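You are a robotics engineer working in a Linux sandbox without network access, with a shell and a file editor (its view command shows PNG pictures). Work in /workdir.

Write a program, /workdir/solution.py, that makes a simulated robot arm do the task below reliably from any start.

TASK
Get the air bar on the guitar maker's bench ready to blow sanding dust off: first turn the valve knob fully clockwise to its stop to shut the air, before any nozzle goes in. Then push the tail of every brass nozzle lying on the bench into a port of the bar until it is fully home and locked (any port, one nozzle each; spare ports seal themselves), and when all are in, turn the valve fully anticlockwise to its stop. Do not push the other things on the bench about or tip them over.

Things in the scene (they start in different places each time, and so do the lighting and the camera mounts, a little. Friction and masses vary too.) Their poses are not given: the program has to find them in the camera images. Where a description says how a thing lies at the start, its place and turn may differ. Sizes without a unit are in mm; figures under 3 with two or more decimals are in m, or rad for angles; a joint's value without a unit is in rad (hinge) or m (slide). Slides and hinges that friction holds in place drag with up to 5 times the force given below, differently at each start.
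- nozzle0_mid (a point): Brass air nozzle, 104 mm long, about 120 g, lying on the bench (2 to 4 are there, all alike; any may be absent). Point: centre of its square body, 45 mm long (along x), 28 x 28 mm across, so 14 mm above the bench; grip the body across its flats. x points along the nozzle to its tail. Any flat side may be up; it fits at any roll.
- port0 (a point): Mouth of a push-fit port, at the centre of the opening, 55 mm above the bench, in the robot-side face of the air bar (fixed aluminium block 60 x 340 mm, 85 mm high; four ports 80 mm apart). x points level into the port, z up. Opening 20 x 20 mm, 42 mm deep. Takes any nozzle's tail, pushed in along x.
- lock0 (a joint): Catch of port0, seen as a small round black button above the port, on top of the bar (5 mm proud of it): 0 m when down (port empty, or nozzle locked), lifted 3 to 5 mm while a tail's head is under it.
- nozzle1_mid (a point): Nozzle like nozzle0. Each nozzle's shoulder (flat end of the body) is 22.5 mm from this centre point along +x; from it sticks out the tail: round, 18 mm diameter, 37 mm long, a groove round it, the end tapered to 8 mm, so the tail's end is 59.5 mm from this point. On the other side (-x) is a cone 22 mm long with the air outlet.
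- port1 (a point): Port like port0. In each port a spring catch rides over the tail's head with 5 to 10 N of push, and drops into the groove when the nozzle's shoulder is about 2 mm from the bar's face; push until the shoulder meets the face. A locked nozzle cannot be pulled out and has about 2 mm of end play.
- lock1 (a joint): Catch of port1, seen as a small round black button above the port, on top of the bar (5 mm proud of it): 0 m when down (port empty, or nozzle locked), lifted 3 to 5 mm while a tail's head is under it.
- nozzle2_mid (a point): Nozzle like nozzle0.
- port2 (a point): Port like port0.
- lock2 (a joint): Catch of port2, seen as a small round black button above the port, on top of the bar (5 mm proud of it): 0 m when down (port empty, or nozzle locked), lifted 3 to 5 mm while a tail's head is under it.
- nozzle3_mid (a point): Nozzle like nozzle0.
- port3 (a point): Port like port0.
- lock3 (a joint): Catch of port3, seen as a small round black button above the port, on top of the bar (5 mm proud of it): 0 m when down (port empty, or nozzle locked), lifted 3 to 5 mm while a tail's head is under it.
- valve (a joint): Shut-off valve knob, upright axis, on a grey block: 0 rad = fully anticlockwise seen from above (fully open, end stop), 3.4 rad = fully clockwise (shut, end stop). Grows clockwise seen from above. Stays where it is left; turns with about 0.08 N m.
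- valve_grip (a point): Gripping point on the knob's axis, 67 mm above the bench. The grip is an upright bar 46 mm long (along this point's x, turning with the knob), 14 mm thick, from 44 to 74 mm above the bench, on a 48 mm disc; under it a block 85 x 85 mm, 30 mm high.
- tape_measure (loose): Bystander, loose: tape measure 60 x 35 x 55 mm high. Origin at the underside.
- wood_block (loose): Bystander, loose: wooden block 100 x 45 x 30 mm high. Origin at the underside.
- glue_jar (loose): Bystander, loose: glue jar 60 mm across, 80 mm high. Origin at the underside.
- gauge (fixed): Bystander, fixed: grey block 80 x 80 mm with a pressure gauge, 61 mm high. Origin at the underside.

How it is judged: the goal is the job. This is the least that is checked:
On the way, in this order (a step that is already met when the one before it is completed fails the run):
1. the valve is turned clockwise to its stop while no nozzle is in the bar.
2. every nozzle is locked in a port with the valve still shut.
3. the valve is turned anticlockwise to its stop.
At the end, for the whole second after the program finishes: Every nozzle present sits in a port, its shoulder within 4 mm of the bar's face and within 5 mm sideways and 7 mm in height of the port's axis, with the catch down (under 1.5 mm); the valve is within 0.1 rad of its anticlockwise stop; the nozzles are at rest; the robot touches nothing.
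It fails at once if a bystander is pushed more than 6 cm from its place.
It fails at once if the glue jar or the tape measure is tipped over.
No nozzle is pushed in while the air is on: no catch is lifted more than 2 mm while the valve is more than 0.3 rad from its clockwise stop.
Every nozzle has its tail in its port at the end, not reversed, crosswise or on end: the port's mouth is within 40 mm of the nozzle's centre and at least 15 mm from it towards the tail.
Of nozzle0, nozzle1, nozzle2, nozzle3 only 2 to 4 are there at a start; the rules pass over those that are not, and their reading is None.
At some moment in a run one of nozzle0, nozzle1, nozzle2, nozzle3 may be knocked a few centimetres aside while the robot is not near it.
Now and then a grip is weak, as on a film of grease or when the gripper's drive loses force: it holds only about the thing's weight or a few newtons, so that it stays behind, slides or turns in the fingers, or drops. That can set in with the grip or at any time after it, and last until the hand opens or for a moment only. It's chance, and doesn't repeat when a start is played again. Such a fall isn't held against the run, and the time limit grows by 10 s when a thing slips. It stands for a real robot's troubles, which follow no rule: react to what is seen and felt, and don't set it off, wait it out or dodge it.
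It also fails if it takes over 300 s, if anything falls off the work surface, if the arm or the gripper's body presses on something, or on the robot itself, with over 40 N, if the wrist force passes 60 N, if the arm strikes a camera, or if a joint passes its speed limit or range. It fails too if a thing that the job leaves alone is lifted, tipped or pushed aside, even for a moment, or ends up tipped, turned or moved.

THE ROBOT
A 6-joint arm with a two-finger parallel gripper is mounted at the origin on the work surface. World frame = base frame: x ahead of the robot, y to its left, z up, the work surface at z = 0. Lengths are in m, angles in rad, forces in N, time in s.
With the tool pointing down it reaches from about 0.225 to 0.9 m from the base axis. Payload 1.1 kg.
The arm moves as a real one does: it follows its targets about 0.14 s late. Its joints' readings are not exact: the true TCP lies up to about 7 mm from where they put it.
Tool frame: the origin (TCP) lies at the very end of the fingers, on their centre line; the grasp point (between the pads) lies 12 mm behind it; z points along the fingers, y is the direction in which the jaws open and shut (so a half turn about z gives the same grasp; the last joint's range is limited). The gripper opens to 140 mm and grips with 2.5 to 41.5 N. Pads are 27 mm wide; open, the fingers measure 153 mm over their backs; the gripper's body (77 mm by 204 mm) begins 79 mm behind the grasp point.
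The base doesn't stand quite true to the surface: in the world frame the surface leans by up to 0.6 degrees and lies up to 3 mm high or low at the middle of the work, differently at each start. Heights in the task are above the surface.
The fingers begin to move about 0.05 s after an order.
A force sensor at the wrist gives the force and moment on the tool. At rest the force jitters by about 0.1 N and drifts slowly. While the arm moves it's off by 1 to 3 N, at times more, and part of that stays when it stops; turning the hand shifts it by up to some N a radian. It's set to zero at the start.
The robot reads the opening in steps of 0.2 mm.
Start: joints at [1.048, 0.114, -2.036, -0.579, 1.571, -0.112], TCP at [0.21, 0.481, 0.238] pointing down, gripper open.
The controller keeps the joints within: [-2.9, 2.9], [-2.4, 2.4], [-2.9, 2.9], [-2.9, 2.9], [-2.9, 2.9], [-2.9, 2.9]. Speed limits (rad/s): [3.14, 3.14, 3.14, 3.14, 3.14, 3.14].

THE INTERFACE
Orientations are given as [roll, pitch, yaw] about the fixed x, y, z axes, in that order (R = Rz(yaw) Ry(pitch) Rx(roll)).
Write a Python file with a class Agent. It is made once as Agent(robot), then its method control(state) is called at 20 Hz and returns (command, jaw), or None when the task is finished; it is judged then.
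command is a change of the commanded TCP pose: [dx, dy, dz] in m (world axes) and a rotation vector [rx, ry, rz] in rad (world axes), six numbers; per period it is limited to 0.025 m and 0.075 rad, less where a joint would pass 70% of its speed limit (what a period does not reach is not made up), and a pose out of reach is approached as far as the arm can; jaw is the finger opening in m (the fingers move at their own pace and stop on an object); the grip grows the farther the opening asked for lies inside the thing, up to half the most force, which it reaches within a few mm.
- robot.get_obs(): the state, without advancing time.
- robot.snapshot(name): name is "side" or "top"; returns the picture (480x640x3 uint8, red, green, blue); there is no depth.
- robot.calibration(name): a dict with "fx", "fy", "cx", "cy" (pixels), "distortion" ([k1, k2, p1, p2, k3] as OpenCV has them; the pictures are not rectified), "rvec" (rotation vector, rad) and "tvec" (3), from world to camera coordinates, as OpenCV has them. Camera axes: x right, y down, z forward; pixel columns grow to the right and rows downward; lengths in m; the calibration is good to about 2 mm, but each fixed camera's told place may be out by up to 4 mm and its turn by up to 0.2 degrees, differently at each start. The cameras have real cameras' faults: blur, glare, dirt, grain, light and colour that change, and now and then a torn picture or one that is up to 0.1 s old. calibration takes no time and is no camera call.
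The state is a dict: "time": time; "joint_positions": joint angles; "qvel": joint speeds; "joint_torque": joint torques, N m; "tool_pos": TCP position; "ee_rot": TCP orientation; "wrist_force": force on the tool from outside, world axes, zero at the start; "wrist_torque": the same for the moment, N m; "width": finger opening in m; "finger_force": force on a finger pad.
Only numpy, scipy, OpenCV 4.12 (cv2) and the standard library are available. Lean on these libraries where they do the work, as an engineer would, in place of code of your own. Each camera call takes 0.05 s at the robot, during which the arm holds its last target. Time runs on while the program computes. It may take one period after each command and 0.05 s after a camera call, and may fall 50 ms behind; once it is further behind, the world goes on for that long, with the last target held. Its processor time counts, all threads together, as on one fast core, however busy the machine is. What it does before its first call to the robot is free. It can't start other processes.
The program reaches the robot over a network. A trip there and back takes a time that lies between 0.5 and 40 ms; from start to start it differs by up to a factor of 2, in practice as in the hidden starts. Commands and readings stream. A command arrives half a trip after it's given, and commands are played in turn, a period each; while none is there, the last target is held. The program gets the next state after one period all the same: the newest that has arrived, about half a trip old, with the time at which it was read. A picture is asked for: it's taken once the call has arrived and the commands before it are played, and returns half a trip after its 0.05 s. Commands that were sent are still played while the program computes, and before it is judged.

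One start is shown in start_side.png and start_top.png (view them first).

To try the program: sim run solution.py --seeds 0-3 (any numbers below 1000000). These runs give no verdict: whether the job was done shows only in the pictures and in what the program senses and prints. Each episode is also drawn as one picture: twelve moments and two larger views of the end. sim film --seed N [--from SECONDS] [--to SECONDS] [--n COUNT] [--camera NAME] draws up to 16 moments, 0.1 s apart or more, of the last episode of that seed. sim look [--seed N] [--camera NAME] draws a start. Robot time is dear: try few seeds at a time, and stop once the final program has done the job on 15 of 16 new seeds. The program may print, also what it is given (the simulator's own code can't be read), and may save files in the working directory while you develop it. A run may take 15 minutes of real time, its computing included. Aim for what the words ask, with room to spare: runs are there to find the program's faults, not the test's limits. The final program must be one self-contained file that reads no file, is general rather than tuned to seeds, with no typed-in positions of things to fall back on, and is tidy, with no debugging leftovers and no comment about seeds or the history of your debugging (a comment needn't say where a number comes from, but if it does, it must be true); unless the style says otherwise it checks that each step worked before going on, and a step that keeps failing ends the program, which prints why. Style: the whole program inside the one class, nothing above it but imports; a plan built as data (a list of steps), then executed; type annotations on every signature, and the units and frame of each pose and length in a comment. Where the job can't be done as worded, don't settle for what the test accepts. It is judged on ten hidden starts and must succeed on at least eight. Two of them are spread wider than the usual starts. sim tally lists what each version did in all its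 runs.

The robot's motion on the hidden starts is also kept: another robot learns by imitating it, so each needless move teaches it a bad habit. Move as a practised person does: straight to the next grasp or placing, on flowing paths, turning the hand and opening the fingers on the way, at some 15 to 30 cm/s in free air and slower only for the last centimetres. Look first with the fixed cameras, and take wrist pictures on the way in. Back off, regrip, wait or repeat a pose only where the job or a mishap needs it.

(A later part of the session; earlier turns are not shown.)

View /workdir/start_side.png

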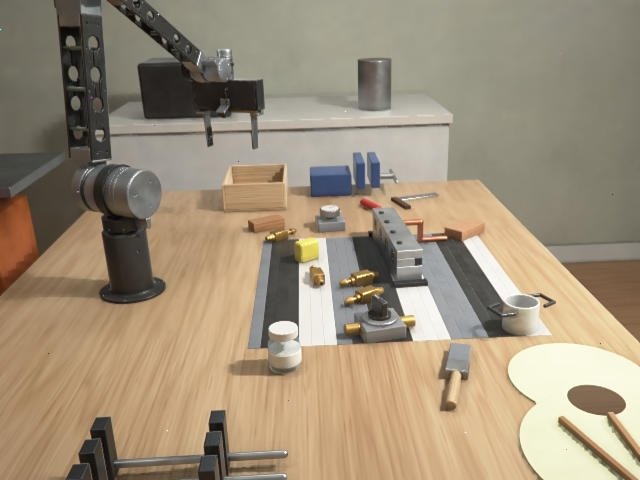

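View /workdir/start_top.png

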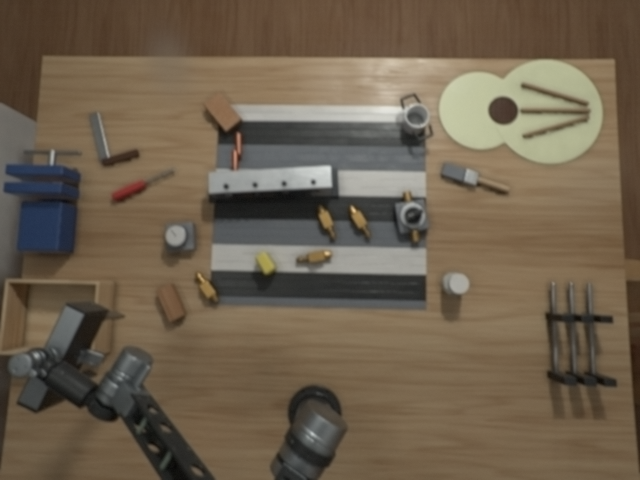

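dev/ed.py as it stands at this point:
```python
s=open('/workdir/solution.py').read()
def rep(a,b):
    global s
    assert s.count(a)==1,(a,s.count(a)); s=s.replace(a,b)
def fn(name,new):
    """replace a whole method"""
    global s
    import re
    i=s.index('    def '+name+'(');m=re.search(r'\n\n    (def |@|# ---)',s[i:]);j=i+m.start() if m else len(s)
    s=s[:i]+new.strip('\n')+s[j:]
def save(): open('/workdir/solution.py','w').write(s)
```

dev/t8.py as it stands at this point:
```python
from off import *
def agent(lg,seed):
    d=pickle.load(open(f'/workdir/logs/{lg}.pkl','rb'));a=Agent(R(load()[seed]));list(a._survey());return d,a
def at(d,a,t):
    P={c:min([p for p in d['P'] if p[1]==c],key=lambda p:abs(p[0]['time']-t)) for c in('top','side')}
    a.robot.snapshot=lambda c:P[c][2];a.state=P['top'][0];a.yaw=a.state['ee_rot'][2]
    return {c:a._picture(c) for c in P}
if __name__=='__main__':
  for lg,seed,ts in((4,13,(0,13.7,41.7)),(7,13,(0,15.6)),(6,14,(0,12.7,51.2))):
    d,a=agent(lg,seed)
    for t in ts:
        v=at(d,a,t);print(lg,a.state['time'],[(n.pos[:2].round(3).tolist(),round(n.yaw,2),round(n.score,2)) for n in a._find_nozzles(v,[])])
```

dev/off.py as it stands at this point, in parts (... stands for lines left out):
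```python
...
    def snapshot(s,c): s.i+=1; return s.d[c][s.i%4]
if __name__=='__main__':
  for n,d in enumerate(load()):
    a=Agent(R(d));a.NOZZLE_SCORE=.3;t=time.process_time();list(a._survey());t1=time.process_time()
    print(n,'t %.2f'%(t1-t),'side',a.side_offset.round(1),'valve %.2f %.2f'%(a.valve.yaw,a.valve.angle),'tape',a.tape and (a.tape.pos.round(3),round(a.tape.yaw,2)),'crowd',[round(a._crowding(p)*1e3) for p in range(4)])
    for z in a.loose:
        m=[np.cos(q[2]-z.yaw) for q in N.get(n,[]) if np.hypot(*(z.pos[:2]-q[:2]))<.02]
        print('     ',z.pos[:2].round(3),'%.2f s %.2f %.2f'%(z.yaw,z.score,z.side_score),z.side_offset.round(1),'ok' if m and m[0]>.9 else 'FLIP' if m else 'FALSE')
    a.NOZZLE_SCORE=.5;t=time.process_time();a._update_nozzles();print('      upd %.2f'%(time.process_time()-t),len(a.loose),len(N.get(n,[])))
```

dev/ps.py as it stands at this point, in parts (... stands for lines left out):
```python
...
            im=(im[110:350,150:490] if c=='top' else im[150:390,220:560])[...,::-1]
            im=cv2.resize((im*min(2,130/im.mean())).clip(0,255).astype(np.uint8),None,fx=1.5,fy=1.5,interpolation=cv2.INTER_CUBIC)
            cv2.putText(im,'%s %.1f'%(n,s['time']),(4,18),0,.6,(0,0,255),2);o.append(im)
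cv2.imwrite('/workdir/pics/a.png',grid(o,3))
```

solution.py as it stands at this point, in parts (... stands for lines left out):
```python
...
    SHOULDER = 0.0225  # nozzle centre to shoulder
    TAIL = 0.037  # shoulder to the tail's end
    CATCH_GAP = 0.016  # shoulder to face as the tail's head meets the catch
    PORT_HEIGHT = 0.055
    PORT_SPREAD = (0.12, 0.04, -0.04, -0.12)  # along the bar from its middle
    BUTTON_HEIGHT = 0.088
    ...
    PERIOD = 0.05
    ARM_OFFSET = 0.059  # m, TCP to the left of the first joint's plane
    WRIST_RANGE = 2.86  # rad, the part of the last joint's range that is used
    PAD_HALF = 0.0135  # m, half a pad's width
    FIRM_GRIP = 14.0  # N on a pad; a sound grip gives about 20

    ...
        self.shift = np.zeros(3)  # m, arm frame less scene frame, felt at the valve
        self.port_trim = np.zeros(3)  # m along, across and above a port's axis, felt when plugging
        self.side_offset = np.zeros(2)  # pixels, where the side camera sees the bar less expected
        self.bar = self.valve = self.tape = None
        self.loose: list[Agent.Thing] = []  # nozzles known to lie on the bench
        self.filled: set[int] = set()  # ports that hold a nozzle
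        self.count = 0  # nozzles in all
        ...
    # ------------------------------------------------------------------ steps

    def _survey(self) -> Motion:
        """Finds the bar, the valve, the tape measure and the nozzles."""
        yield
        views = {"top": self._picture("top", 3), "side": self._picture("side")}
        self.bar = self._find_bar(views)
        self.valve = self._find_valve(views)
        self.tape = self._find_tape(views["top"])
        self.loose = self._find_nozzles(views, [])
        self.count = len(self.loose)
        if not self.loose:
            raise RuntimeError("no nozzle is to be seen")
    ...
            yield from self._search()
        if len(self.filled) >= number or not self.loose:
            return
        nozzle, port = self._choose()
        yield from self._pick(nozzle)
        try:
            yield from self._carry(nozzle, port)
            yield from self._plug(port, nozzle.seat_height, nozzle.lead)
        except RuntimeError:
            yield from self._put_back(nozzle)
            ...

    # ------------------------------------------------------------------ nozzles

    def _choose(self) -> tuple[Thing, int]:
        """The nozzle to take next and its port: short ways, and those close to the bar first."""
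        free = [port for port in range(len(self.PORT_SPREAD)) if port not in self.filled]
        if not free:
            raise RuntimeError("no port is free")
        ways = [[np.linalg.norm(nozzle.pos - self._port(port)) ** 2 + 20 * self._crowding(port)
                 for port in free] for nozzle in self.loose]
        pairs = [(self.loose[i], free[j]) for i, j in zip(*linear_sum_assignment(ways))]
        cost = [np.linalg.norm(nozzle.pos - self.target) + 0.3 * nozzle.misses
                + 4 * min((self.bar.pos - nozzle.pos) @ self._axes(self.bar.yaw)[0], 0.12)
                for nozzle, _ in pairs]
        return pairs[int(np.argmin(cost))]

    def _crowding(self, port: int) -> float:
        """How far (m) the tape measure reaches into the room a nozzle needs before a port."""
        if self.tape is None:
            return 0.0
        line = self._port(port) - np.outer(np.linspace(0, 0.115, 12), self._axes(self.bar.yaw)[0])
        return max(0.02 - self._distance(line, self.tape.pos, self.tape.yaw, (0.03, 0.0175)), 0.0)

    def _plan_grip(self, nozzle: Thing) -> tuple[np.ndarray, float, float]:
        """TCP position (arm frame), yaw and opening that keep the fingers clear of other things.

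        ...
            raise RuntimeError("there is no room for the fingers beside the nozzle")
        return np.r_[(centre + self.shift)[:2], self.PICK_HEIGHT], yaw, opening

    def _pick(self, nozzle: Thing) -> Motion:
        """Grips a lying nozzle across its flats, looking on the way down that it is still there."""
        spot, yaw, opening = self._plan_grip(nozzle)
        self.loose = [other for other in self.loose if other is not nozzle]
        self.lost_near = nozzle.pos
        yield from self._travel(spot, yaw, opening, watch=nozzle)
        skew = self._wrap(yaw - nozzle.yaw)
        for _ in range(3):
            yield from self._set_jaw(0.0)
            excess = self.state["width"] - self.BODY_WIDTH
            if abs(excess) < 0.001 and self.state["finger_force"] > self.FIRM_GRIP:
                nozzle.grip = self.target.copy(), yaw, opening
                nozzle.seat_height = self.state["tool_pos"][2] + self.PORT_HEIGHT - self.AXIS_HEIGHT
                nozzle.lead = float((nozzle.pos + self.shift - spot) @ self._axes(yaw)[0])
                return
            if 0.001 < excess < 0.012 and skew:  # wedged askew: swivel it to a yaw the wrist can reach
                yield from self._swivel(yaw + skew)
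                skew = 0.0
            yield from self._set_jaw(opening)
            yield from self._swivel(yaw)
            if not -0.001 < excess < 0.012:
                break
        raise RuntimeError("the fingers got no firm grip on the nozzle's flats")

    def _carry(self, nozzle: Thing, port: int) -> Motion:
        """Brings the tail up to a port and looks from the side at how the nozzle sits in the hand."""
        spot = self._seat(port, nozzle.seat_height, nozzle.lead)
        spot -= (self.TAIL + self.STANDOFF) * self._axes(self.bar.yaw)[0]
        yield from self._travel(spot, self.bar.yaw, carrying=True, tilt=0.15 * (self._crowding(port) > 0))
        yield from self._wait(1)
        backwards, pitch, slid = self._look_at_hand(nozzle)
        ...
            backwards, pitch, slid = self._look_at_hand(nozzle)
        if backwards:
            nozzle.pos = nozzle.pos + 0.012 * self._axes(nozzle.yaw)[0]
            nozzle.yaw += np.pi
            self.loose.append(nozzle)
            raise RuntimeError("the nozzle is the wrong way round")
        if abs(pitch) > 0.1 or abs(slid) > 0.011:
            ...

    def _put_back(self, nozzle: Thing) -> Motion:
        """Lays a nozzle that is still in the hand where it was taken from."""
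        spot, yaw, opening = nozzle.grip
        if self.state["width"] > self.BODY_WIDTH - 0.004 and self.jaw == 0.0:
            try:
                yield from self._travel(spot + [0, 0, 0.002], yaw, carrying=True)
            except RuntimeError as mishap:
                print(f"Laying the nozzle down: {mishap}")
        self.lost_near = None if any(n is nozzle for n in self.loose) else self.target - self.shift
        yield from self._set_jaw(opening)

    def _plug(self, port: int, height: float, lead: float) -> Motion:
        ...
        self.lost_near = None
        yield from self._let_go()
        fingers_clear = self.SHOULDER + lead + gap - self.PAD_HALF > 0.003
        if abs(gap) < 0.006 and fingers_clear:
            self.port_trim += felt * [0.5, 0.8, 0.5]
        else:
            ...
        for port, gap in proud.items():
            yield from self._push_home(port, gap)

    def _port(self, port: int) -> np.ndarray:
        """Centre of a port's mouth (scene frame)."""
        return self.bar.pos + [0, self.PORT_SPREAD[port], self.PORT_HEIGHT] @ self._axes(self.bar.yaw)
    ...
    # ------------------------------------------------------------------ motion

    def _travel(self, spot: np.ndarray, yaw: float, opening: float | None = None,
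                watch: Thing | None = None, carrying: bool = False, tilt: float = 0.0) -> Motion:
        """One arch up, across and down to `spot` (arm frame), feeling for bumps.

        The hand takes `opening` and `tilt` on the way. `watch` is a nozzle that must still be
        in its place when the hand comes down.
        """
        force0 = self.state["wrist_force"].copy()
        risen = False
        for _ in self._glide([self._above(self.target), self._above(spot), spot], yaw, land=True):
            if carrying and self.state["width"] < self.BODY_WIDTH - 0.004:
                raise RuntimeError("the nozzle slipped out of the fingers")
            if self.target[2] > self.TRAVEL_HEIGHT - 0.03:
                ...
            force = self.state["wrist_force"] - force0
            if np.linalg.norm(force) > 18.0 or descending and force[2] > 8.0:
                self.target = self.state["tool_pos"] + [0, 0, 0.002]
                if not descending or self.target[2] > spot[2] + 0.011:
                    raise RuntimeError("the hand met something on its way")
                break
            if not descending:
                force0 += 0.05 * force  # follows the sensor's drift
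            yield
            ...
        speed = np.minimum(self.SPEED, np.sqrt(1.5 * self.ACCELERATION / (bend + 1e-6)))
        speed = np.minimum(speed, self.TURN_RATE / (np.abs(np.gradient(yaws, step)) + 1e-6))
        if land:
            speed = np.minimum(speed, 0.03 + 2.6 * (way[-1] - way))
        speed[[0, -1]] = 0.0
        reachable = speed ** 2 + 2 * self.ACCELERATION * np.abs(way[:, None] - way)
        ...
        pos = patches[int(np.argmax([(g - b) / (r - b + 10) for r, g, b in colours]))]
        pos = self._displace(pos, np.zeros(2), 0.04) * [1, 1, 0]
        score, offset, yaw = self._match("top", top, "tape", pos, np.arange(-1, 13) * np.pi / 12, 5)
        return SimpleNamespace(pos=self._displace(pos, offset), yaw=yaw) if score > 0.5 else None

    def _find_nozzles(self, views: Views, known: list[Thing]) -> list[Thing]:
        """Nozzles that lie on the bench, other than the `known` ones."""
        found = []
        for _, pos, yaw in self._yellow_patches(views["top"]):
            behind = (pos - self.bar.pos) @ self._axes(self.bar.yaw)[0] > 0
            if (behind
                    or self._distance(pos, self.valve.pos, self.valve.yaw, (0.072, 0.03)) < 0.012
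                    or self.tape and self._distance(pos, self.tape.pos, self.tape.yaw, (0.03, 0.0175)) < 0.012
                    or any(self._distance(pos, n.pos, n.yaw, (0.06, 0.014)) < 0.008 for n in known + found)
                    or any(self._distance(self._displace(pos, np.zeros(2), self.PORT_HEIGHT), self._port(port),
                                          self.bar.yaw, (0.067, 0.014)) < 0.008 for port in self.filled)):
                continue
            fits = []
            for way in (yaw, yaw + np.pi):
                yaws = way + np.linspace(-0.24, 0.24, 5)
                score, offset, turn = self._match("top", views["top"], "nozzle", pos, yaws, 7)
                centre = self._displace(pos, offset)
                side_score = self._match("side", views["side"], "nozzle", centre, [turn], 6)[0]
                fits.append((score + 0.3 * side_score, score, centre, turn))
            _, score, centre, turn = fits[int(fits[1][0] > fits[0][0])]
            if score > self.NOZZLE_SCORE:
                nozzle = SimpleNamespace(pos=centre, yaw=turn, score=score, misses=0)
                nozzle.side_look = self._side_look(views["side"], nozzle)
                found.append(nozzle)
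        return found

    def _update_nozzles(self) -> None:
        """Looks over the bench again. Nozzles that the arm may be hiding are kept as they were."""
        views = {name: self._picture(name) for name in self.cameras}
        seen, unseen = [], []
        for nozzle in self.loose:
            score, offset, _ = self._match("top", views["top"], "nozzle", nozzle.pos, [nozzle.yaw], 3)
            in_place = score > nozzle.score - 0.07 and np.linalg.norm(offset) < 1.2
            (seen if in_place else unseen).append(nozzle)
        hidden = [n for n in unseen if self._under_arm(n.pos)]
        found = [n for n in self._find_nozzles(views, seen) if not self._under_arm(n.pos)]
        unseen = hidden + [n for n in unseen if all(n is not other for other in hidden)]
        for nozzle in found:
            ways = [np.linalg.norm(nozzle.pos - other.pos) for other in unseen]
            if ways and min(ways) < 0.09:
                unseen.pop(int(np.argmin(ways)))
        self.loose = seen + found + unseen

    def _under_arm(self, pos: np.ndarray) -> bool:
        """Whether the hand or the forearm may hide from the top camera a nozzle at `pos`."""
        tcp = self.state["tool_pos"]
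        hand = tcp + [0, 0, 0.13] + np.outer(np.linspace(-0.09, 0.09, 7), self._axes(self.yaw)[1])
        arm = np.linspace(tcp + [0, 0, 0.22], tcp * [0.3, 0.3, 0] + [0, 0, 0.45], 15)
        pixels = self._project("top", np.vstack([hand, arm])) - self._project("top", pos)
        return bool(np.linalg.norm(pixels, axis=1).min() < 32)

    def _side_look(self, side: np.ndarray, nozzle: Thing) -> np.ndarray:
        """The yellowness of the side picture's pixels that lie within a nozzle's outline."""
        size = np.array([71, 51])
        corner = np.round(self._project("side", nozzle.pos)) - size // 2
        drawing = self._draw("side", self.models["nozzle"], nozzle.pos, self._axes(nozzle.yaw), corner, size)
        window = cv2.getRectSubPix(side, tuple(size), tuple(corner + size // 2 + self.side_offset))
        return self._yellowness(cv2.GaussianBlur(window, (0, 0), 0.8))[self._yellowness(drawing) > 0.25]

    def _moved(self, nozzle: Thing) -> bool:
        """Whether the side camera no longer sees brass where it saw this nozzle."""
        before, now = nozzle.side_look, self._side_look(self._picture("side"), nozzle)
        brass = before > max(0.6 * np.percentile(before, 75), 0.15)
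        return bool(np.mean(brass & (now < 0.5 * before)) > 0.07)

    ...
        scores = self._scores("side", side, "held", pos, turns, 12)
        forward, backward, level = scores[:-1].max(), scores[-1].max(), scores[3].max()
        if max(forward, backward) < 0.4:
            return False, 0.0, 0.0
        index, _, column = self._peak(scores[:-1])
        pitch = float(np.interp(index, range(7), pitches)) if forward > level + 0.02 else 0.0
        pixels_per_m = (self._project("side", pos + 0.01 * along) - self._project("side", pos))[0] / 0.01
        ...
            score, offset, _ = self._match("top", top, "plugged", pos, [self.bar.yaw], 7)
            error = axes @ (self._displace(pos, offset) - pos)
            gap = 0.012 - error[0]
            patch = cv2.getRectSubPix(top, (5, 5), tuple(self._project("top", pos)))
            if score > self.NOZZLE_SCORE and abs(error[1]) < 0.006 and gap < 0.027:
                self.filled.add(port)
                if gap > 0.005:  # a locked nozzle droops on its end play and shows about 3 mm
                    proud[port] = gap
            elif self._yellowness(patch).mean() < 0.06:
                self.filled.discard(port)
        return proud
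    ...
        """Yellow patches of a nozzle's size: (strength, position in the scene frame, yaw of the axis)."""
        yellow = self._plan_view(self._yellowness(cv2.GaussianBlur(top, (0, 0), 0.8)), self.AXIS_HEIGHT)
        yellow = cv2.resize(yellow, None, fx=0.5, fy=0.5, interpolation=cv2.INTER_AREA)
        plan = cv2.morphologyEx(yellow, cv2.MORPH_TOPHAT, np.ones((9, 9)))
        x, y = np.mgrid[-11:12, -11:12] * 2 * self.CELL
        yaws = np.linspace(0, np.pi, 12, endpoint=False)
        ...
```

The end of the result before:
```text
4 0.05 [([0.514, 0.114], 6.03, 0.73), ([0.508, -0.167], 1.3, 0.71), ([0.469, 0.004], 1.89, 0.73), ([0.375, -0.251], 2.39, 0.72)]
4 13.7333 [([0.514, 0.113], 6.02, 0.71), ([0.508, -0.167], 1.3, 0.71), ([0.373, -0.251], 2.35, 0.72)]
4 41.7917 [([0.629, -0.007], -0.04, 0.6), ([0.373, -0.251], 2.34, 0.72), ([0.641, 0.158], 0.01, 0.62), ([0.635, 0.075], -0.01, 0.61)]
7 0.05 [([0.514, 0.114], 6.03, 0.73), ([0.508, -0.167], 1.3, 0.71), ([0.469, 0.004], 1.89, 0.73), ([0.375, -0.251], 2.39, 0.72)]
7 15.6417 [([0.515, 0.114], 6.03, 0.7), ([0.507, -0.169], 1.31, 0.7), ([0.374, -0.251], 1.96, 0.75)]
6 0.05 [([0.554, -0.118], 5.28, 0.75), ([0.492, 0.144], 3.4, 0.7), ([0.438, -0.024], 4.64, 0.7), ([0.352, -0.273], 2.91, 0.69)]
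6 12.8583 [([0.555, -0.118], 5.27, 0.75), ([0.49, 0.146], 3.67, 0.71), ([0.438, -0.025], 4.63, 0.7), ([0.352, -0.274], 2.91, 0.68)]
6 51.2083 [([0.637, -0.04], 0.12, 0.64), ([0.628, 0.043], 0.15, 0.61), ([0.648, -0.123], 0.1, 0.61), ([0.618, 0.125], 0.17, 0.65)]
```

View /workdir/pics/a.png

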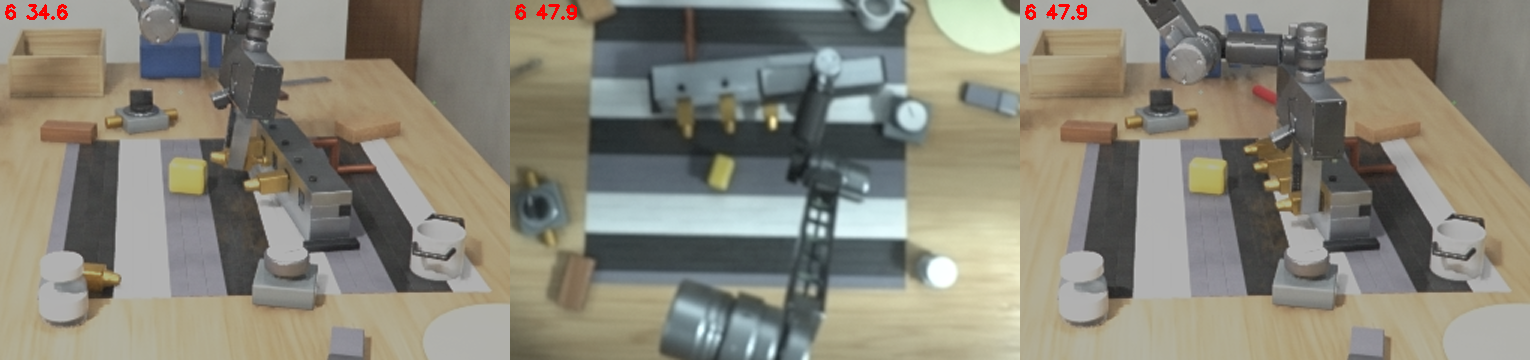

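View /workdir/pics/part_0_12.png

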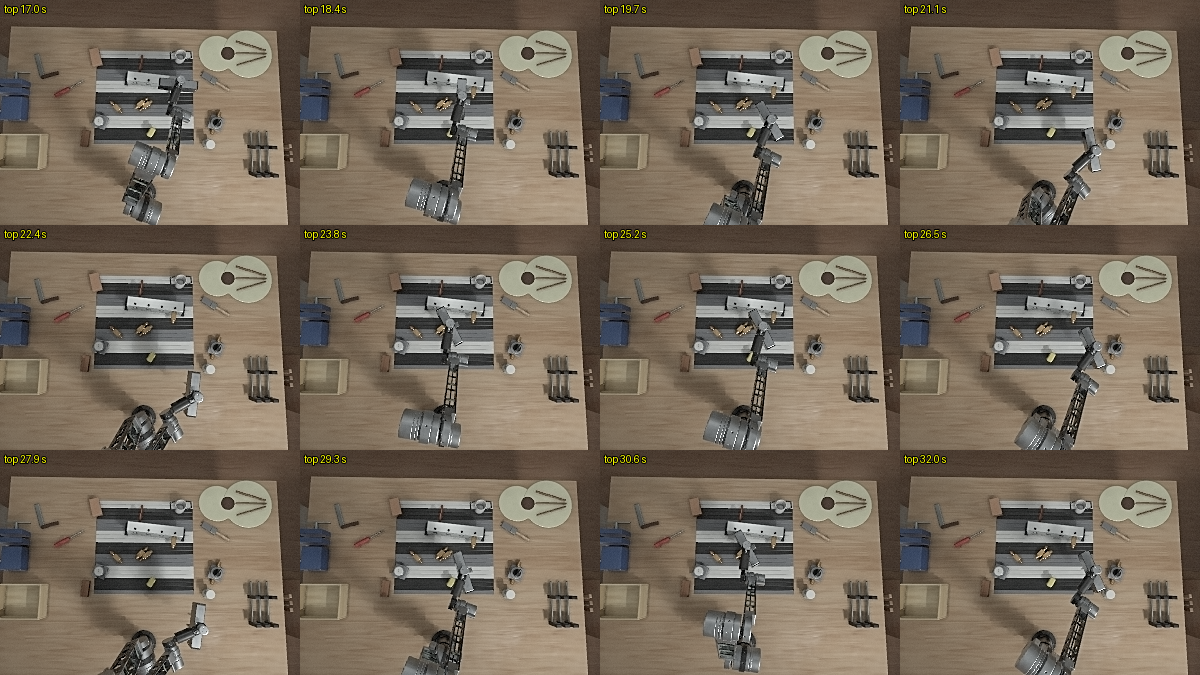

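```bash
cd /workdir/dev; cat > rec.py <<'E'
import pickle,numpy as np
u=pickle._Unpickler(open('/workdir/logs/8.pkl','rb'))
try: u.load()
except Exception as e: print(repr(e))
P=[v for v in u.memo.values() if isinstance(v,tuple) and len(v)==3 and isinstance(v[1],str) and v[1] in('top','side') and isinstance(v[0],dict)]
L=[v for v in u.memo.values() if isinstance(v,dict) and 'tag' in v]
print(len(P),[round(p[0]['time'],1) for p in P]);pickle.dump(dict(P=P[:30],L=L),open('/workdir/logs/8.pkl','wb'))
E
python3 rec.py
cat > e2.py <<'E'
from ed import *
rep('''        self.bar = self.valve = self.tape = None
''','''        self.slid = 0.0  # m by which the last nozzle sat ahead of its expected place in the hand
        self.bar = self.valve = self.tape = None
        self.bystanders: list[Agent.Thing] = []
        self.bumps: list[np.ndarray] = []  # m, scene frame: nozzles the fingers could not get beside
''')
rep('''"""Finds the bar, the valve, the tape measure and the nozzles."""''','''"""Finds the bar, the valve, the tall bystanders and the nozzles."""''')
rep('''        self.loose = self._find_nozzles(views, [])
''','''        self.bystanders = self._find_jar_and_gauge(views["top"]) + [self.tape] * (self.tape is not None)
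        self.loose = self._find_nozzles(views, [])
''')
rep('''        nozzle, port = self._choose()
        yield from self._pick(nozzle)
''','''        nozzle, port = self._choose()
        if self._plan_grip(nozzle).room < self.LEAST_ROOM:
            yield from self._pull_clear(nozzle)
        yield from self._pick(nozzle)
''')
rep("    SPEED = ","    LEAST_ROOM = 0.003  # between a finger and what is next to it\n    SPEED = ")
rep("    PAD_HALF =","    FINGER = 0.0065  # m, a finger's thickness\n    PAD_HALF =")
fn('_choose','''
    def _choose(self) -> tuple[Thing, int]:
        """The nozzle to take next and its port: short ways, free nozzles and those by the bar first."""
        free = [port for port in range(len(self.PORT_SPREAD)) if port not in self.filled]
        ways = [[np.linalg.norm(nozzle.pos - self._port(port)) ** 2 + 20 * self._crowding(port)
                 for port in free] for nozzle in self.loose]
        pairs = [(self.loose[i], free[j]) for i, j in zip(*linear_sum_assignment(ways))]
        costs = []
        for nozzle, _ in pairs:
            cost = np.linalg.norm(nozzle.pos - self.target)
            cost += 4 * min((self.bar.pos - nozzle.pos) @ self._axes(self.bar.yaw)[0], 0.12)
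            if self._plan_grip(nozzle).room < self.LEAST_ROOM:
                cost += 3 - 200 * self._plan_grip(nozzle, endwise=True).room
            costs.append(cost)
        return pairs[int(np.argmin(costs))]
''')
rep("self.tape.pos, self.tape.yaw, (0.03, 0.0175)), 0.0)","self.tape.pos, self.tape.yaw, self.tape.half), 0.0)")
fn('_plan_grip','''
    def _room(self, points: np.ndarray, nozzle: Thing) -> float:
        """Least distance in plan (m) from `points` (scene frame) to any known thing but `nozzle`."""
        # Footprints as (centre, yaw, half lengths)
        boxes = [(self.bar.pos + 0.03 * self._axes(self.bar.yaw)[0], self.bar.yaw, (0.03, 0.18)),
                 (self.valve.pos, self.valve.yaw, (0.0425, 0.0425)),
                 (self.valve.pos, self.valve.yaw, (0.072, 0.012))]
        boxes += [(thing.pos, thing.yaw, thing.half) for thing in self.bystanders]
        boxes += [(self._port(port), self.bar.yaw, (0.069, 0.014)) for port in self.filled]
        for other in self.loose:
            if other is not nozzle:
                boxes.append((other.pos, other.yaw, (self.SHOULDER, self.BODY_WIDTH / 2)))
                boxes.append((self._middle(other), other.yaw, (self.LENGTH / 2, 0.009)))
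        return min(self._distance(points, *box) for box in boxes)

    def _plan_grip(self, nozzle: Thing, endwise: bool = False) -> SimpleNamespace:
        """The grip with most room for the fingers: TCP `spot` (arm frame), `yaw`, `opening`, `room`.

        Across the flats the tool's x points to the tail, as nearly as the wrist allows.
        Endwise the jaws close on the nozzle's two tips.
        """
        bearing = self._bearing(nozzle.pos + self.shift)
        if endwise:
            yaw = square = bearing + self._wrap(nozzle.yaw + np.pi / 2 - bearing, np.pi)
            middle, width, shifts = self._middle(nozzle), self.LENGTH, (0, 0.004, -0.004, 0.007, -0.007)
        else:
            square = bearing + self._wrap(nozzle.yaw - bearing)
            yaw = float(np.clip(square, bearing - self.WRIST_RANGE, bearing + self.WRIST_RANGE))
            middle = nozzle.pos - self.GRIP_BACK * self._axes(square)[0]
            width, shifts = self.BODY_WIDTH + 2 * self.PAD_HALF * abs(yaw - square), (0, -0.004, 0.004, -0.008)
        along, across, _ = self._axes(yaw)
        pad = np.outer(np.linspace(-1, 1, 5) * self.PAD_HALF, along)
        grips = []
        for shift in shifts:
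            centre = middle + shift * self._axes(square)[0]
            for slack in (0.013, 0.009, 0.006, 0.004):  # between each pad and the nozzle
                reach = width / 2 + slack + np.array([0, self.FINGER])
                fingers = np.vstack([centre + pad + side * across for side in np.r_[reach, -reach]])
                room = min(self._room(fingers, nozzle), slack)
                grips.append(SimpleNamespace(spot=np.r_[(centre + self.shift)[:2], self.PICK_HEIGHT], yaw=yaw,
                                             opening=width + 2 * slack, room=room, merit=room - 0.3 * abs(shift)))
            if grips[0].room > 0.01:
                break
        grip = grips[int(np.argmax([grip.merit for grip in grips]))]
        if not endwise and any(np.linalg.norm(nozzle.pos - bump) < 0.015 for bump in self.bumps):
            grip.room = 0.0
        return grip

    def _reach_nozzle(self, nozzle: Thing, grip: SimpleNamespace) -> Motion:
        """Lowers the open fingers round a nozzle, which counts as astray until it is placed."""
        self.loose = [other for other in self.loose if other is not nozzle]
        self.lost_near = nozzle.pos
        try:
            yield from self._travel(grip.spot, grip.yaw, grip.opening, watch=nozzle)
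        except RuntimeError:
            if self.target[2] < self.PORT_HEIGHT:
                self.bumps.append(nozzle.pos)
            raise

    def _pull_clear(self, nozzle: Thing) -> Motion:
        """Takes a hemmed-in nozzle by its tips and lays it on a free spot nearby."""
        grip = self._plan_grip(nozzle, endwise=True)
        if grip.room < 0.0:
            self.lost_near = nozzle.pos
            raise RuntimeError("there is no room for the fingers round the nozzle")
        outline = self._middle(nozzle) + np.array(
            [[x, y, 0] for x in np.linspace(-0.07, 0.07, 9) for y in (-0.015, 0.015)]) @ self._axes(nozzle.yaw)
        forecourt = self.bar.pos - 0.18 * self._axes(self.bar.yaw)[0]
        moves = [distance * self._axes(direction)[0] for distance in (0.04, 0.07, 0.10, 0.14)
                 for direction in np.linspace(0, 2 * np.pi, 12, endpoint=False)]
        merits = [min(self._room(outline + move, nozzle), 0.03) - 0.06 * np.linalg.norm(move)
                  - 0.04 * np.linalg.norm(nozzle.pos + move - forecourt) for move in moves]
        move = moves[int(np.argmax(merits))]
        yield from self._reach_nozzle(nozzle, grip)
        try:
            yield from self._set_jaw(self.LENGTH - 0.02)
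            if abs(self.state["width"] - self.LENGTH) > 0.005:
                raise RuntimeError("the fingers did not close on the nozzle's tips")
            yield from self._travel(grip.spot + move + [0, 0, 0.002], grip.yaw, held=self.LENGTH)
        finally:
            self.jaw = grip.opening
        yield from self._set_jaw(grip.opening)
        nozzle.pos, nozzle.side_look = nozzle.pos + move, None
        self.loose.append(nozzle)
''')
fn('_pick','''
    def _pick(self, nozzle: Thing) -> Motion:
        """Grips a lying nozzle across its flats, anew if the grip is weak or wedged askew."""
        grip = nozzle.grip = self._plan_grip(nozzle)
        yield from self._reach_nozzle(nozzle, grip)
        sense, wedge = np.copysign(1.0, self._wrap(grip.yaw - nozzle.yaw)), np.inf
        for _ in range(4):
            yield from self._set_jaw(0.0)
            excess = self.state["width"] - self.BODY_WIDTH
            if abs(excess) < 0.0008 and self.state["finger_force"] > self.FIRM_GRIP:
                grip.seat_height = self.state["tool_pos"][2] + self.PORT_HEIGHT - self.AXIS_HEIGHT
                grip.lead = float((nozzle.pos + self.shift - grip.spot) @ self._axes(grip.yaw)[0])
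                return
            if 0.0008 <= excess < 0.012:
                # Turning the wedged nozzle by its skew leaves it square to the fingers
                sense, wedge = sense if excess < wedge else -sense, excess
                yield from self._swivel(self.yaw + sense * min(excess / 0.018, 0.3))
            yield from self._set_jaw(grip.opening)
            yield from self._swivel(grip.yaw)
            if not -0.0008 < excess < 0.012:
                break
        raise RuntimeError("the fingers got no firm grip on the nozzle's flats")
''')
rep("    PORT_HEIGHT = ","    LENGTH = 0.104  # nozzle, tip to tip\n    PORT_HEIGHT = ")
import ed
ed.s=ed.s.replace("nozzle.seat_height","nozzle.grip.seat_height").replace("nozzle.lead","nozzle.grip.lead").replace("carrying=True","held=self.BODY_WIDTH")
rep("        nozzle.grip.lead += slid\n","        nozzle.grip.lead += slid\n        self.slid = slid\n")
rep("            return False, 0.0, 0.0\n","            return False, 0.0, self.slid\n")
rep('''            nozzle.yaw += np.pi
''','''            nozzle.yaw, nozzle.side_look = nozzle.yaw + np.pi, None
''')
rep('''        spot, yaw, opening = nozzle.grip
''','')
rep("self._travel(spot + [0, 0, 0.002], yaw, held=self.BODY_WIDTH)","self._travel(nozzle.grip.spot + [0, 0, 0.002], nozzle.grip.yaw, held=self.BODY_WIDTH)")
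rep('''self.target - self.shift
        yield from self._set_jaw(opening)''','''self.target - self.shift
        yield from self._set_jaw(nozzle.grip.opening)''')
rep("if abs(gap) < 0.006 and fingers_clear:","if -0.006 < gap < 0.007 and fingers_clear:")
rep("    def _port(self",'''    def _middle(self, nozzle: Thing) -> np.ndarray:
        """The point half way between a nozzle's tips (scene frame)."""
        return nozzle.pos + (self.SHOULDER + self.TAIL - self.LENGTH / 2) * self._axes(nozzle.yaw)[0]

    def _port(self''')
rep("carrying: bool = False, tilt","held: float = 0.0, tilt")
rep('''in its place when the hand comes down.''','''in its place when the hand comes down, and `held` the width of what is in the fingers.''')
rep('''if carrying and self.state["width"] < self.BODY_WIDTH - 0.004:''','''if self.state["width"] < held - 0.005:''')
rep('''                if not descending or self.target[2] > spot[2] + 0.011:
''','''                if not descending or self.target[2] > spot[2] + 0.011:
                    self.target = self.target + [0, 0, 0.008]
                    yield
''')
rep("0.03 + 2.6 * (way","0.03 + 2.4 * (way")
rep('''        before, now = nozzle''','''        if nozzle.side_look is None:
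            return False
        before, now = nozzle''')
rep("> 0.07)","> 0.05)")
rep("return SimpleNamespace(pos=self._displace(pos, offset), yaw=yaw) if score > 0.5 else None","""if score < 0.5:
            return None
        return SimpleNamespace(pos=self._displace(pos, offset), yaw=yaw, half=(0.03, 0.0175))

    def _find_jar_and_gauge(self, top: np.ndarray) -> list[Thing]:
        \"\"\"The glue jar and the gauge, both of which have a round white top.\"\"\"
        radius = np.hypot(*np.mgrid[-12:13, -12:13]) * self.CELL
        disc = cv2.GaussianBlur(np.float32(radius < 0.026), (0, 0), 1.0)
        plan = self._plan_view(top[..., 2].copy(), 0.07)
        likeness = np.pad(cv2.matchTemplate(plan, disc, cv2.TM_CCOEFF_NORMED), 12)
        things = []
        for _, cell in self._maxima(likeness, 2, 15):
            fits = []
            for name, height, half, turns in (("jar", 0.08, 0.028, 1), ("gauge", 0.061, 0.04, 6)):
                pos = self._displace(self._cell_pos(cell) + [0, 0, 0.07], np.zeros(2), height) * [1, 1, 0]
                score, _, yaw = self._match("top", top, name, pos, np.arange(turns) * np.pi / 12, 1)
                fits.append((score, SimpleNamespace(pos=pos, yaw=yaw, half=(half, half))))
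            things.append(fits[int(fits[1][0] > fits[0][0])][1])
        return things""")
fn('_find_nozzles','''
    def _find_nozzles(self, views: Views, known: list[Thing]) -> list[Thing]:
        """Nozzles that lie on the bench, other than the `known` ones.

        Whatever is accounted for is greyed out, which parts things that touch.
        """
        along = self._axes(self.bar.yaw)[0]
        things = [("valve", self.valve.pos, self.valve.yaw)] + [("nozzle", n.pos, n.yaw) for n in known]
        things += [("nozzle", self._port(port) - 0.025 * along, self.bar.yaw) for port in self.filled]
        if self.tape is not None:
            things.append(("tape", self.tape.pos, self.tape.yaw))
        rest = top = self._grey_out(views["top"], things)
        found, tried = [], []
        while len(tried) < 8:
            patches = [(pos, yaw) for _, pos, yaw in self._yellow_patches(rest)
                       if (pos - self.bar.pos) @ along < 0 and not self._under_arm(pos)
                       and all(np.linalg.norm(pos - other) > 0.015 for other in tried)]
            if not patches:
                break
            tried.append(patches[0][0])
            nozzle = self._fit_nozzle(rest, views["side"], *patches[0], 7)
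            if nozzle.score < 0.6:
                yaws = np.linspace(0, 2 * np.pi, 24, endpoint=False)
                _, offset, yaw = self._match("top", rest, "nozzle", tried[-1], yaws, 12)
                nozzle = self._fit_nozzle(rest, views["side"], self._displace(tried[-1], offset), yaw, 7)
            if nozzle.score > self.NOZZLE_SCORE - 0.06:
                found.append(nozzle)
                rest = self._grey_out(rest, [("nozzle", nozzle.pos, nozzle.yaw)])
        for index in 2 * list(range(len(found))):
            nozzle = found[index]
            near = [("nozzle", n.pos, n.yaw) for n in found if 0 < np.linalg.norm(n.pos - nozzle.pos) < 0.09]
            if near:
                found[index] = self._fit_nozzle(self._grey_out(top, near), views["side"], nozzle.pos, nozzle.yaw, 7)
        return [nozzle for nozzle in found if nozzle.score > self.NOZZLE_SCORE and nozzle.brassy]

    def _fit_nozzle(self, top: np.ndarray, side: np.ndarray, pos: np.ndarray, yaw: float, reach: int) -> Thing:
        """The nozzle near `pos` (scene frame) whose axis is near `yaw`, whichever way round it lies."""
        fits = []
        for way in (yaw, yaw + np.pi):
            score, offset, turn = self._match("top", top, "nozzle", pos, way + np.linspace(-0.24, 0.24, 5), reach)
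            centre = self._displace(pos, offset)
            side_score = self._match("side", side, "nozzle", centre, [turn], 6)[0]
            fits.append((score + 0.3 * side_score, score, centre, turn))
        _, score, centre, turn = fits[int(fits[1][0] > fits[0][0])]
        nozzle = SimpleNamespace(pos=centre, yaw=turn, score=score, brassy=self._brassy(top, centre))
        nozzle.side_look = self._side_look(side, nozzle)
        return nozzle

    def _brassy(self, top: np.ndarray, pos: np.ndarray) -> bool:
        """Whether the top picture is yellow at `pos` (scene frame)."""
        return self._yellowness(cv2.getRectSubPix(top, (5, 5), tuple(self._project("top", pos)))).mean() > 0.08

    def _grey_out(self, top: np.ndarray, things: list[tuple[str, np.ndarray, float]]) -> np.ndarray:
        """The top picture without the yellow of `things`, given as (model, scene position, yaw)."""
        top = top.copy()
        for name, pos, yaw in things:
            corner = np.clip(np.round(self._project("top", pos)) - 40, 0, [560, 400]).astype(int)
            drawing = self._draw("top", self.models[name], pos, self._axes(yaw), corner, np.array([80, 80]))
            mask = self._yellowness(drawing) > 0.02
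            window = top[corner[1]:corner[1] + 80, corner[0]:corner[0] + 80]
            window[mask] = window[mask] @ np.float32([[0.3], [0.55], [0.15]])
        return top
''')
fn('_update_nozzles','''
    def _update_nozzles(self) -> None:
        """Looks over the bench again. Nozzles that the arm may be hiding are kept as they were."""
        views = {name: self._picture(name) for name in self.cameras}
        if self.tape is not None and not self._under_arm(self.tape.pos):
            yaws = self.tape.yaw + np.linspace(-0.2, 0.2, 3)
            score, offset, yaw = self._match("top", views["top"], "tape", self.tape.pos, yaws, 6)
            if score > 0.6 and np.linalg.norm(offset) > 1.0:
                self.tape.pos, self.tape.yaw = self._displace(self.tape.pos, offset), yaw
        seen, unseen = [], []
        for nozzle in self.loose:
            score, offset, _ = self._match("top", views["top"], "nozzle", nozzle.pos, [nozzle.yaw], 3)
            in_place = score > nozzle.score - 0.07 and np.linalg.norm(offset) < 1.0
            (seen if in_place else unseen).append(nozzle)
        found = self._find_nozzles(views, seen)
        for nozzle in found:
            ways = [np.linalg.norm(nozzle.pos - other.pos) for other in unseen]
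            if ways and min(ways) < 0.09:
                unseen.pop(int(np.argmin(ways)))
        self.loose = (seen + found + unseen)[:len(self.PORT_SPREAD) - len(self.filled)]
''')
rep('''            patch = cv2.getRectSubPix(top, (5, 5), tuple(self._project("top", pos)))
''','')
rep("elif self._yellowness(patch).mean() < 0.06:","elif not self._brassy(top, pos):")
rep("np.ones((9, 9)))","np.ones((13, 13)))")
rep('''        table = {
''','''        jar = [(self._lathe(((0, 30), (60, 30)), 2), (150,) * 3), (self._lathe(((62, 26), (80, 26)), 2), (220,) * 3)]
        gauge = self._cuboid((-40, 40), (-40, 40), (0, 30), (80,) * 3, (90,) * 3)
        gauge.append((self._lathe(((61, 27),), 2), (220,) * 3))
        table = {
            "jar": ([jar], 110, (1, 0, 0, 0)),
            "gauge": ([gauge], 140, (1, 0, 0, 0)),
''')
save()
E
python3 e2.py; sed -i 's/a.NOZZLE_SCORE=.3;//; s/a.NOZZLE_SCORE=.5;//; s/%.2f s %.2f %.2f.%(z.yaw,z.score,z.side_score),z.side_offset.round(1)/%.2f s %.2f'"'"'%(z.yaw,z.score),round(a._plan_grip(z).room*1e3)/; s/,.tape.,a.tape and (a.tape.pos.round(3),round(a.tape.yaw,2))/,[(b.pos[:2].round(3).tolist(),b.half[0]) for b in a.bystanders]/' off.py; OMP_NUM_THREADS=1 python3 off.py
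cat > t9.py <<'E'
from t8 import *
d,a=agent(8,12);o=[]
for t in (16.7,20.5,22,27.5):
    v=at(d,a,t);a.filled={3};t0=time.process_time();F=a._find_nozzles(v,[]);a.loose=F
    print(a.state['time'],time.process_time()-t0,[(n.pos[:2].round(3).tolist(),round(n.yaw,2),round(n.score,2),round(a._plan_grip(n).room*1e3),round(a._plan_grip(n,True).room*1e3)) for n in F])
    c=a._project('top',np.array([.52,.02,0])).astype(int)-40
    im=cv2.resize(v['top'][c[1]:c[1]+80,c[0]:c[0]+80],None,fx=5,fy=5,interpolation=cv2.INTER_CUBIC).clip(0,255).astype(np.uint8)
    for n in F:
        for part in a.models['nozzle'].parts:
            cv2.polylines(im,[cv2.convexHull(np.int32((a._project('top',part[-1][0]@a._axes(n.yaw)+n.pos)-c+.5)*5))],True,(255,0,0))
    o.append(im[...,::-1])
cv2.imwrite('/workdir/pics/a.png',np.hstack(o))
E
OMP_NUM_THREADS=1 python3 t9.py
```

View /workdir/pics/a.png

```text
EOFError()
72 [0.1, 0.1, 0.1, 0.1, 8.2, 8.2, 9.8, 13.9, 16.7, 16.7, 18.8, 18.8, 20.3, 20.3, 20.3, 20.3, 21.8, 21.8, 21.8, 21.8, 23.7, 26.0, 26.0, 26.0, 26.0, 27.7, 27.7, 27.7, 27.7, 29.6, 32.0, 32.0, 32.0, 32.0, 33.7, 33.7, 33.7, 33.7, 36.0, 39.3, 42.1, 42.1, 44.0, 44.0, 44.0, 44.0, 46.0, 46.0, 46.0, 46.0, 47.2, 47.2, 47.2, 47.2, 49.3, 49.3, 49.3, 49.3, 50.6, 50.6, 50.6, 50.6, 52.7, 52.7, 52.7, 52.7, 53.9, 53.9, 53.9, 53.9, 56.0, 56.0]
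0 t 1.16 side [-1.6 -0.6] valve 0.51 1.21 [([0.363, -0.363], 0.028), ([0.524, 0.377], 0.028), ([0.415, 0.038], 0.03)] crowd [0, 0, 0, 0]
      [0.588 0.203] 3.00 s 0.72 13 ok
      [ 0.498 -0.278] 0.91 s 0.73 13 ok
      upd 0.06 2 2
1 t 1.24 side [-0.   2.8] valve -0.54 1.73 [([0.521, 0.383], 0.028), ([0.384, -0.324], 0.028), ([0.408, -0.011], 0.03)] crowd [0, 0, 0, 0]
      [ 0.546 -0.008] 2.89 s 0.72 13 ok
      [ 0.514 -0.131] 0.63 s 0.74 13 ok
      [ 0.413 -0.104] 4.31 s 0.72 13 ok
      [0.432 0.127] 4.67 s 0.73 13 ok
      upd 0.07 4 4
2 t 1.76 side [ 0.5 -0.3] valve -0.09 2.01 [([0.619, 0.327], 0.028), ([0.312, -0.348], 0.028), ([0.384, 0.018], 0.03)] crowd [0, 0, 0, 0]
      [ 0.54  -0.073] 1.90 s 0.72 13 ok
      [0.57  0.176] 2.04 s 0.72 13 ok
      [ 0.409 -0.12 ] 0.39 s 0.67 13 ok
      upd 0.49 3 3
3 t 1.14 side [2.9 3.4] valve -0.00 1.92 [([0.509, 0.464], 0.028), ([0.333, -0.324], 0.028), ([0.476, 0.018], 0.03)] crowd [0, 0, 0, 0]
      [0.508 0.08 ] 0.07 s 0.74 9 ok
      [0.456 0.224] 2.42 s 0.70 13 ok
      [ 0.417 -0.176] 3.96 s 0.72 13 ok
      upd 0.08 3 3
4 t 1.68 side [-1.7  0. ] valve -0.39 1.70 [([0.381, -0.402], 0.028), ([0.512, 0.39], 0.028), ([0.451, -0.034], 0.03)] crowd [0, 0, 0, 0]
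      [0.401 0.227] 1.83 s 0.69 13 ok
      [ 0.532 -0.21 ] 4.44 s 0.73 13 ok
      [ 0.415 -0.171] 5.36 s 0.66 13 ok
      upd 0.54 3 4
5 t 1.06 side [ 0.4 -0.1] valve -0.55 1.89 [([0.577, -0.369], 0.028), ([0.318, -0.348], 0.028), ([0.453, -0.032], 0.03)] crowd [0, 0, 5, 0]
      [0.525 0.109] 5.53 s 0.69 13 ok
      [0.435 0.256] 3.19 s 0.70 13 ok
      [ 0.462 -0.308] 1.54 s 0.65 13 ok
      upd 0.06 3 3
6 t 1.15 side [ 1.1 -0.2] valve 0.25 1.99 [([0.533, -0.417], 0.028), ([0.348, -0.325], 0.028), ([0.403, -0.035], 0.03)] crowd [0, 0, 0, 0]
      [0.525 0.223] 6.06 s 0.72 13 ok
      [0.568 0.024] 2.28 s 0.73 13 ok
      [ 0.461 -0.19 ] 3.95 s 0.63 13 ok
      [0.463 0.017] 5.51 s 0.69 13 ok
      upd 0.06 4 4
7 t 1.82 side [-0.1  2.7] valve -0.45 1.29 [([0.375, -0.333], 0.028), ([0.449, -0.434], 0.028), ([0.373, 0.0], 0.03)] crowd [0, 0, 0, 0]
      [ 0.451 -0.034] 1.24 s 0.69 13 ok
      [0.423 0.148] 2.33 s 0.71 13 ok
      upd 0.28 2 2
8 t 0.99 side [-1.3 -0.7] valve 0.65 1.52 [([0.327, -0.333], 0.028), ([0.517, 0.27], 0.028), ([0.396, -0.138], 0.03)] crowd [0, 0, 0, 0]
      [0.43  0.012] 2.05 s 0.72 13 ok
      [0.379 0.283] 2.60 s 0.67 13 ok
      upd 0.05 2 2
9 t 1.03 side [-3.9  1. ] valve 0.68 2.25 [([0.339, -0.348], 0.028), ([0.437, -0.423], 0.028), ([0.426, 0.02], 0.03)] crowd [0, 0, 0, 0]
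      [0.462 0.159] 3.55 s 0.68 13 ok
      [ 0.466 -0.184] 1.27 s 0.70 13 ok
      [ 0.469 -0.301] 4.14 s 0.63 13 ok
      upd 0.06 3 3
10 t 1.08 side [-0.5 -1.6] valve -0.03 1.89 [([0.452, 0.324], 0.028), ([0.313, -0.387], 0.028), ([0.394, -0.026], 0.03)] crowd [0, 0, 0, 0]
      [ 0.518 -0.111] -0.11 s 0.73 13 ok
      [0.49  0.166] 4.34 s 0.74 13 ok
      [0.463 0.035] 5.38 s 0.74 13 ok
      upd 0.07 3 3
11 t 1.03 side [ 2.3 -0.2] valve -0.75 1.34 [([0.294, -0.411], 0.028), ([0.835, -0.278], 0.04), ([0.478, 0.03], 0.03)] crowd [0, 0, 0, 0]
      [ 0.57  -0.046] 4.30 s 0.78 13 ok
      [ 0.432 -0.134] 2.50 s 0.68 13 ok
      upd 0.07 2 2
12 t 1.70 side [-3.3 -0.9] valve -0.40 1.34 [([0.295, -0.387], 0.028), ([0.425, 0.268], 0.028), ([0.362, -0.04], 0.03)] crowd [0, 0, 0, 0]
      [0.539 0.024] 5.32 s 0.74 13 ok
      [0.514 0.173] 0.79 s 0.74 13 ok
      [ 0.558 -0.157] 4.11 s 0.76 13 ok
      [ 0.469 -0.022] 2.29 s 0.67 13 ok
      upd 0.07 4 4
13 t 1.36 side [-1.7  0.6] valve -0.51 1.58 [([0.304, -0.333], 0.028), ([0.449, 0.348], 0.028), ([0.377, -0.046], 0.03)] crowd [0, 0, 0, 0]
      [0.514 0.114] 6.02 s 0.74 13 ok
      [ 0.508 -0.167] 1.30 s 0.71 13 ok
      [0.468 0.004] 1.89 s 0.73 13 ok
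      [ 0.375 -0.251] 2.39 s 0.72 13 ok
      upd 0.10 4 4
14 t 1.38 side [0.3 2.6] valve 0.34 1.91 [([0.61, -0.301], 0.028), ([0.327, -0.354], 0.028), ([0.504, 0.051], 0.03)] crowd [0, 20, 0, 0]
      [ 0.555 -0.118] 5.28 s 0.76 13 ok
      [0.49  0.144] 3.42 s 0.70 13 ok
      [ 0.439 -0.023] 4.66 s 0.70 13 ok
      [ 0.352 -0.274] 2.91 s 0.69 13 ok
      upd 0.07 4 4
15 t 1.11 side [0.7 2.6] valve -0.07 2.02 [([0.381, -0.375], 0.028), ([0.428, -0.226], 0.028), ([0.431, -0.059], 0.03)] crowd [0, 0, 0, 12]
      [0.446 0.047] 1.04 s 0.72 13 ok
      [0.359 0.265] 3.45 s 0.73 13 ok
      upd 0.06 2 2
16.6667 0.8746009900000002 [([0.539, 0.024], 5.32, 0.74, 13, 13), ([0.514, 0.173], 0.79, 0.75, 13, 13), ([0.469, -0.022], 2.29, 0.67, 13, 13)]
20.3333 0.9002326699999998 [([0.514, 0.173], 0.79, 0.74, 13, 13), ([0.542, 0.025], 5.47, 0.75, -4, 12), ([0.534, -0.012], 2.3, 0.75, -3, 13)]
21.7583 0.5114664280000003 [([0.514, 0.173], 0.8, 0.77, 13, 13), ([0.534, -0.012], 2.28, 0.76, -2, 13), ([0.542, 0.025], 5.46, 0.74, -4, 12)]
27.7167 0.5190940719999997 [([0.514, 0.173], 0.8, 0.77, 13, 13), ([0.534, -0.011], 2.27, 0.78, -3, 12), ([0.543, 0.025], 5.52, 0.78, -7, 13)]
```

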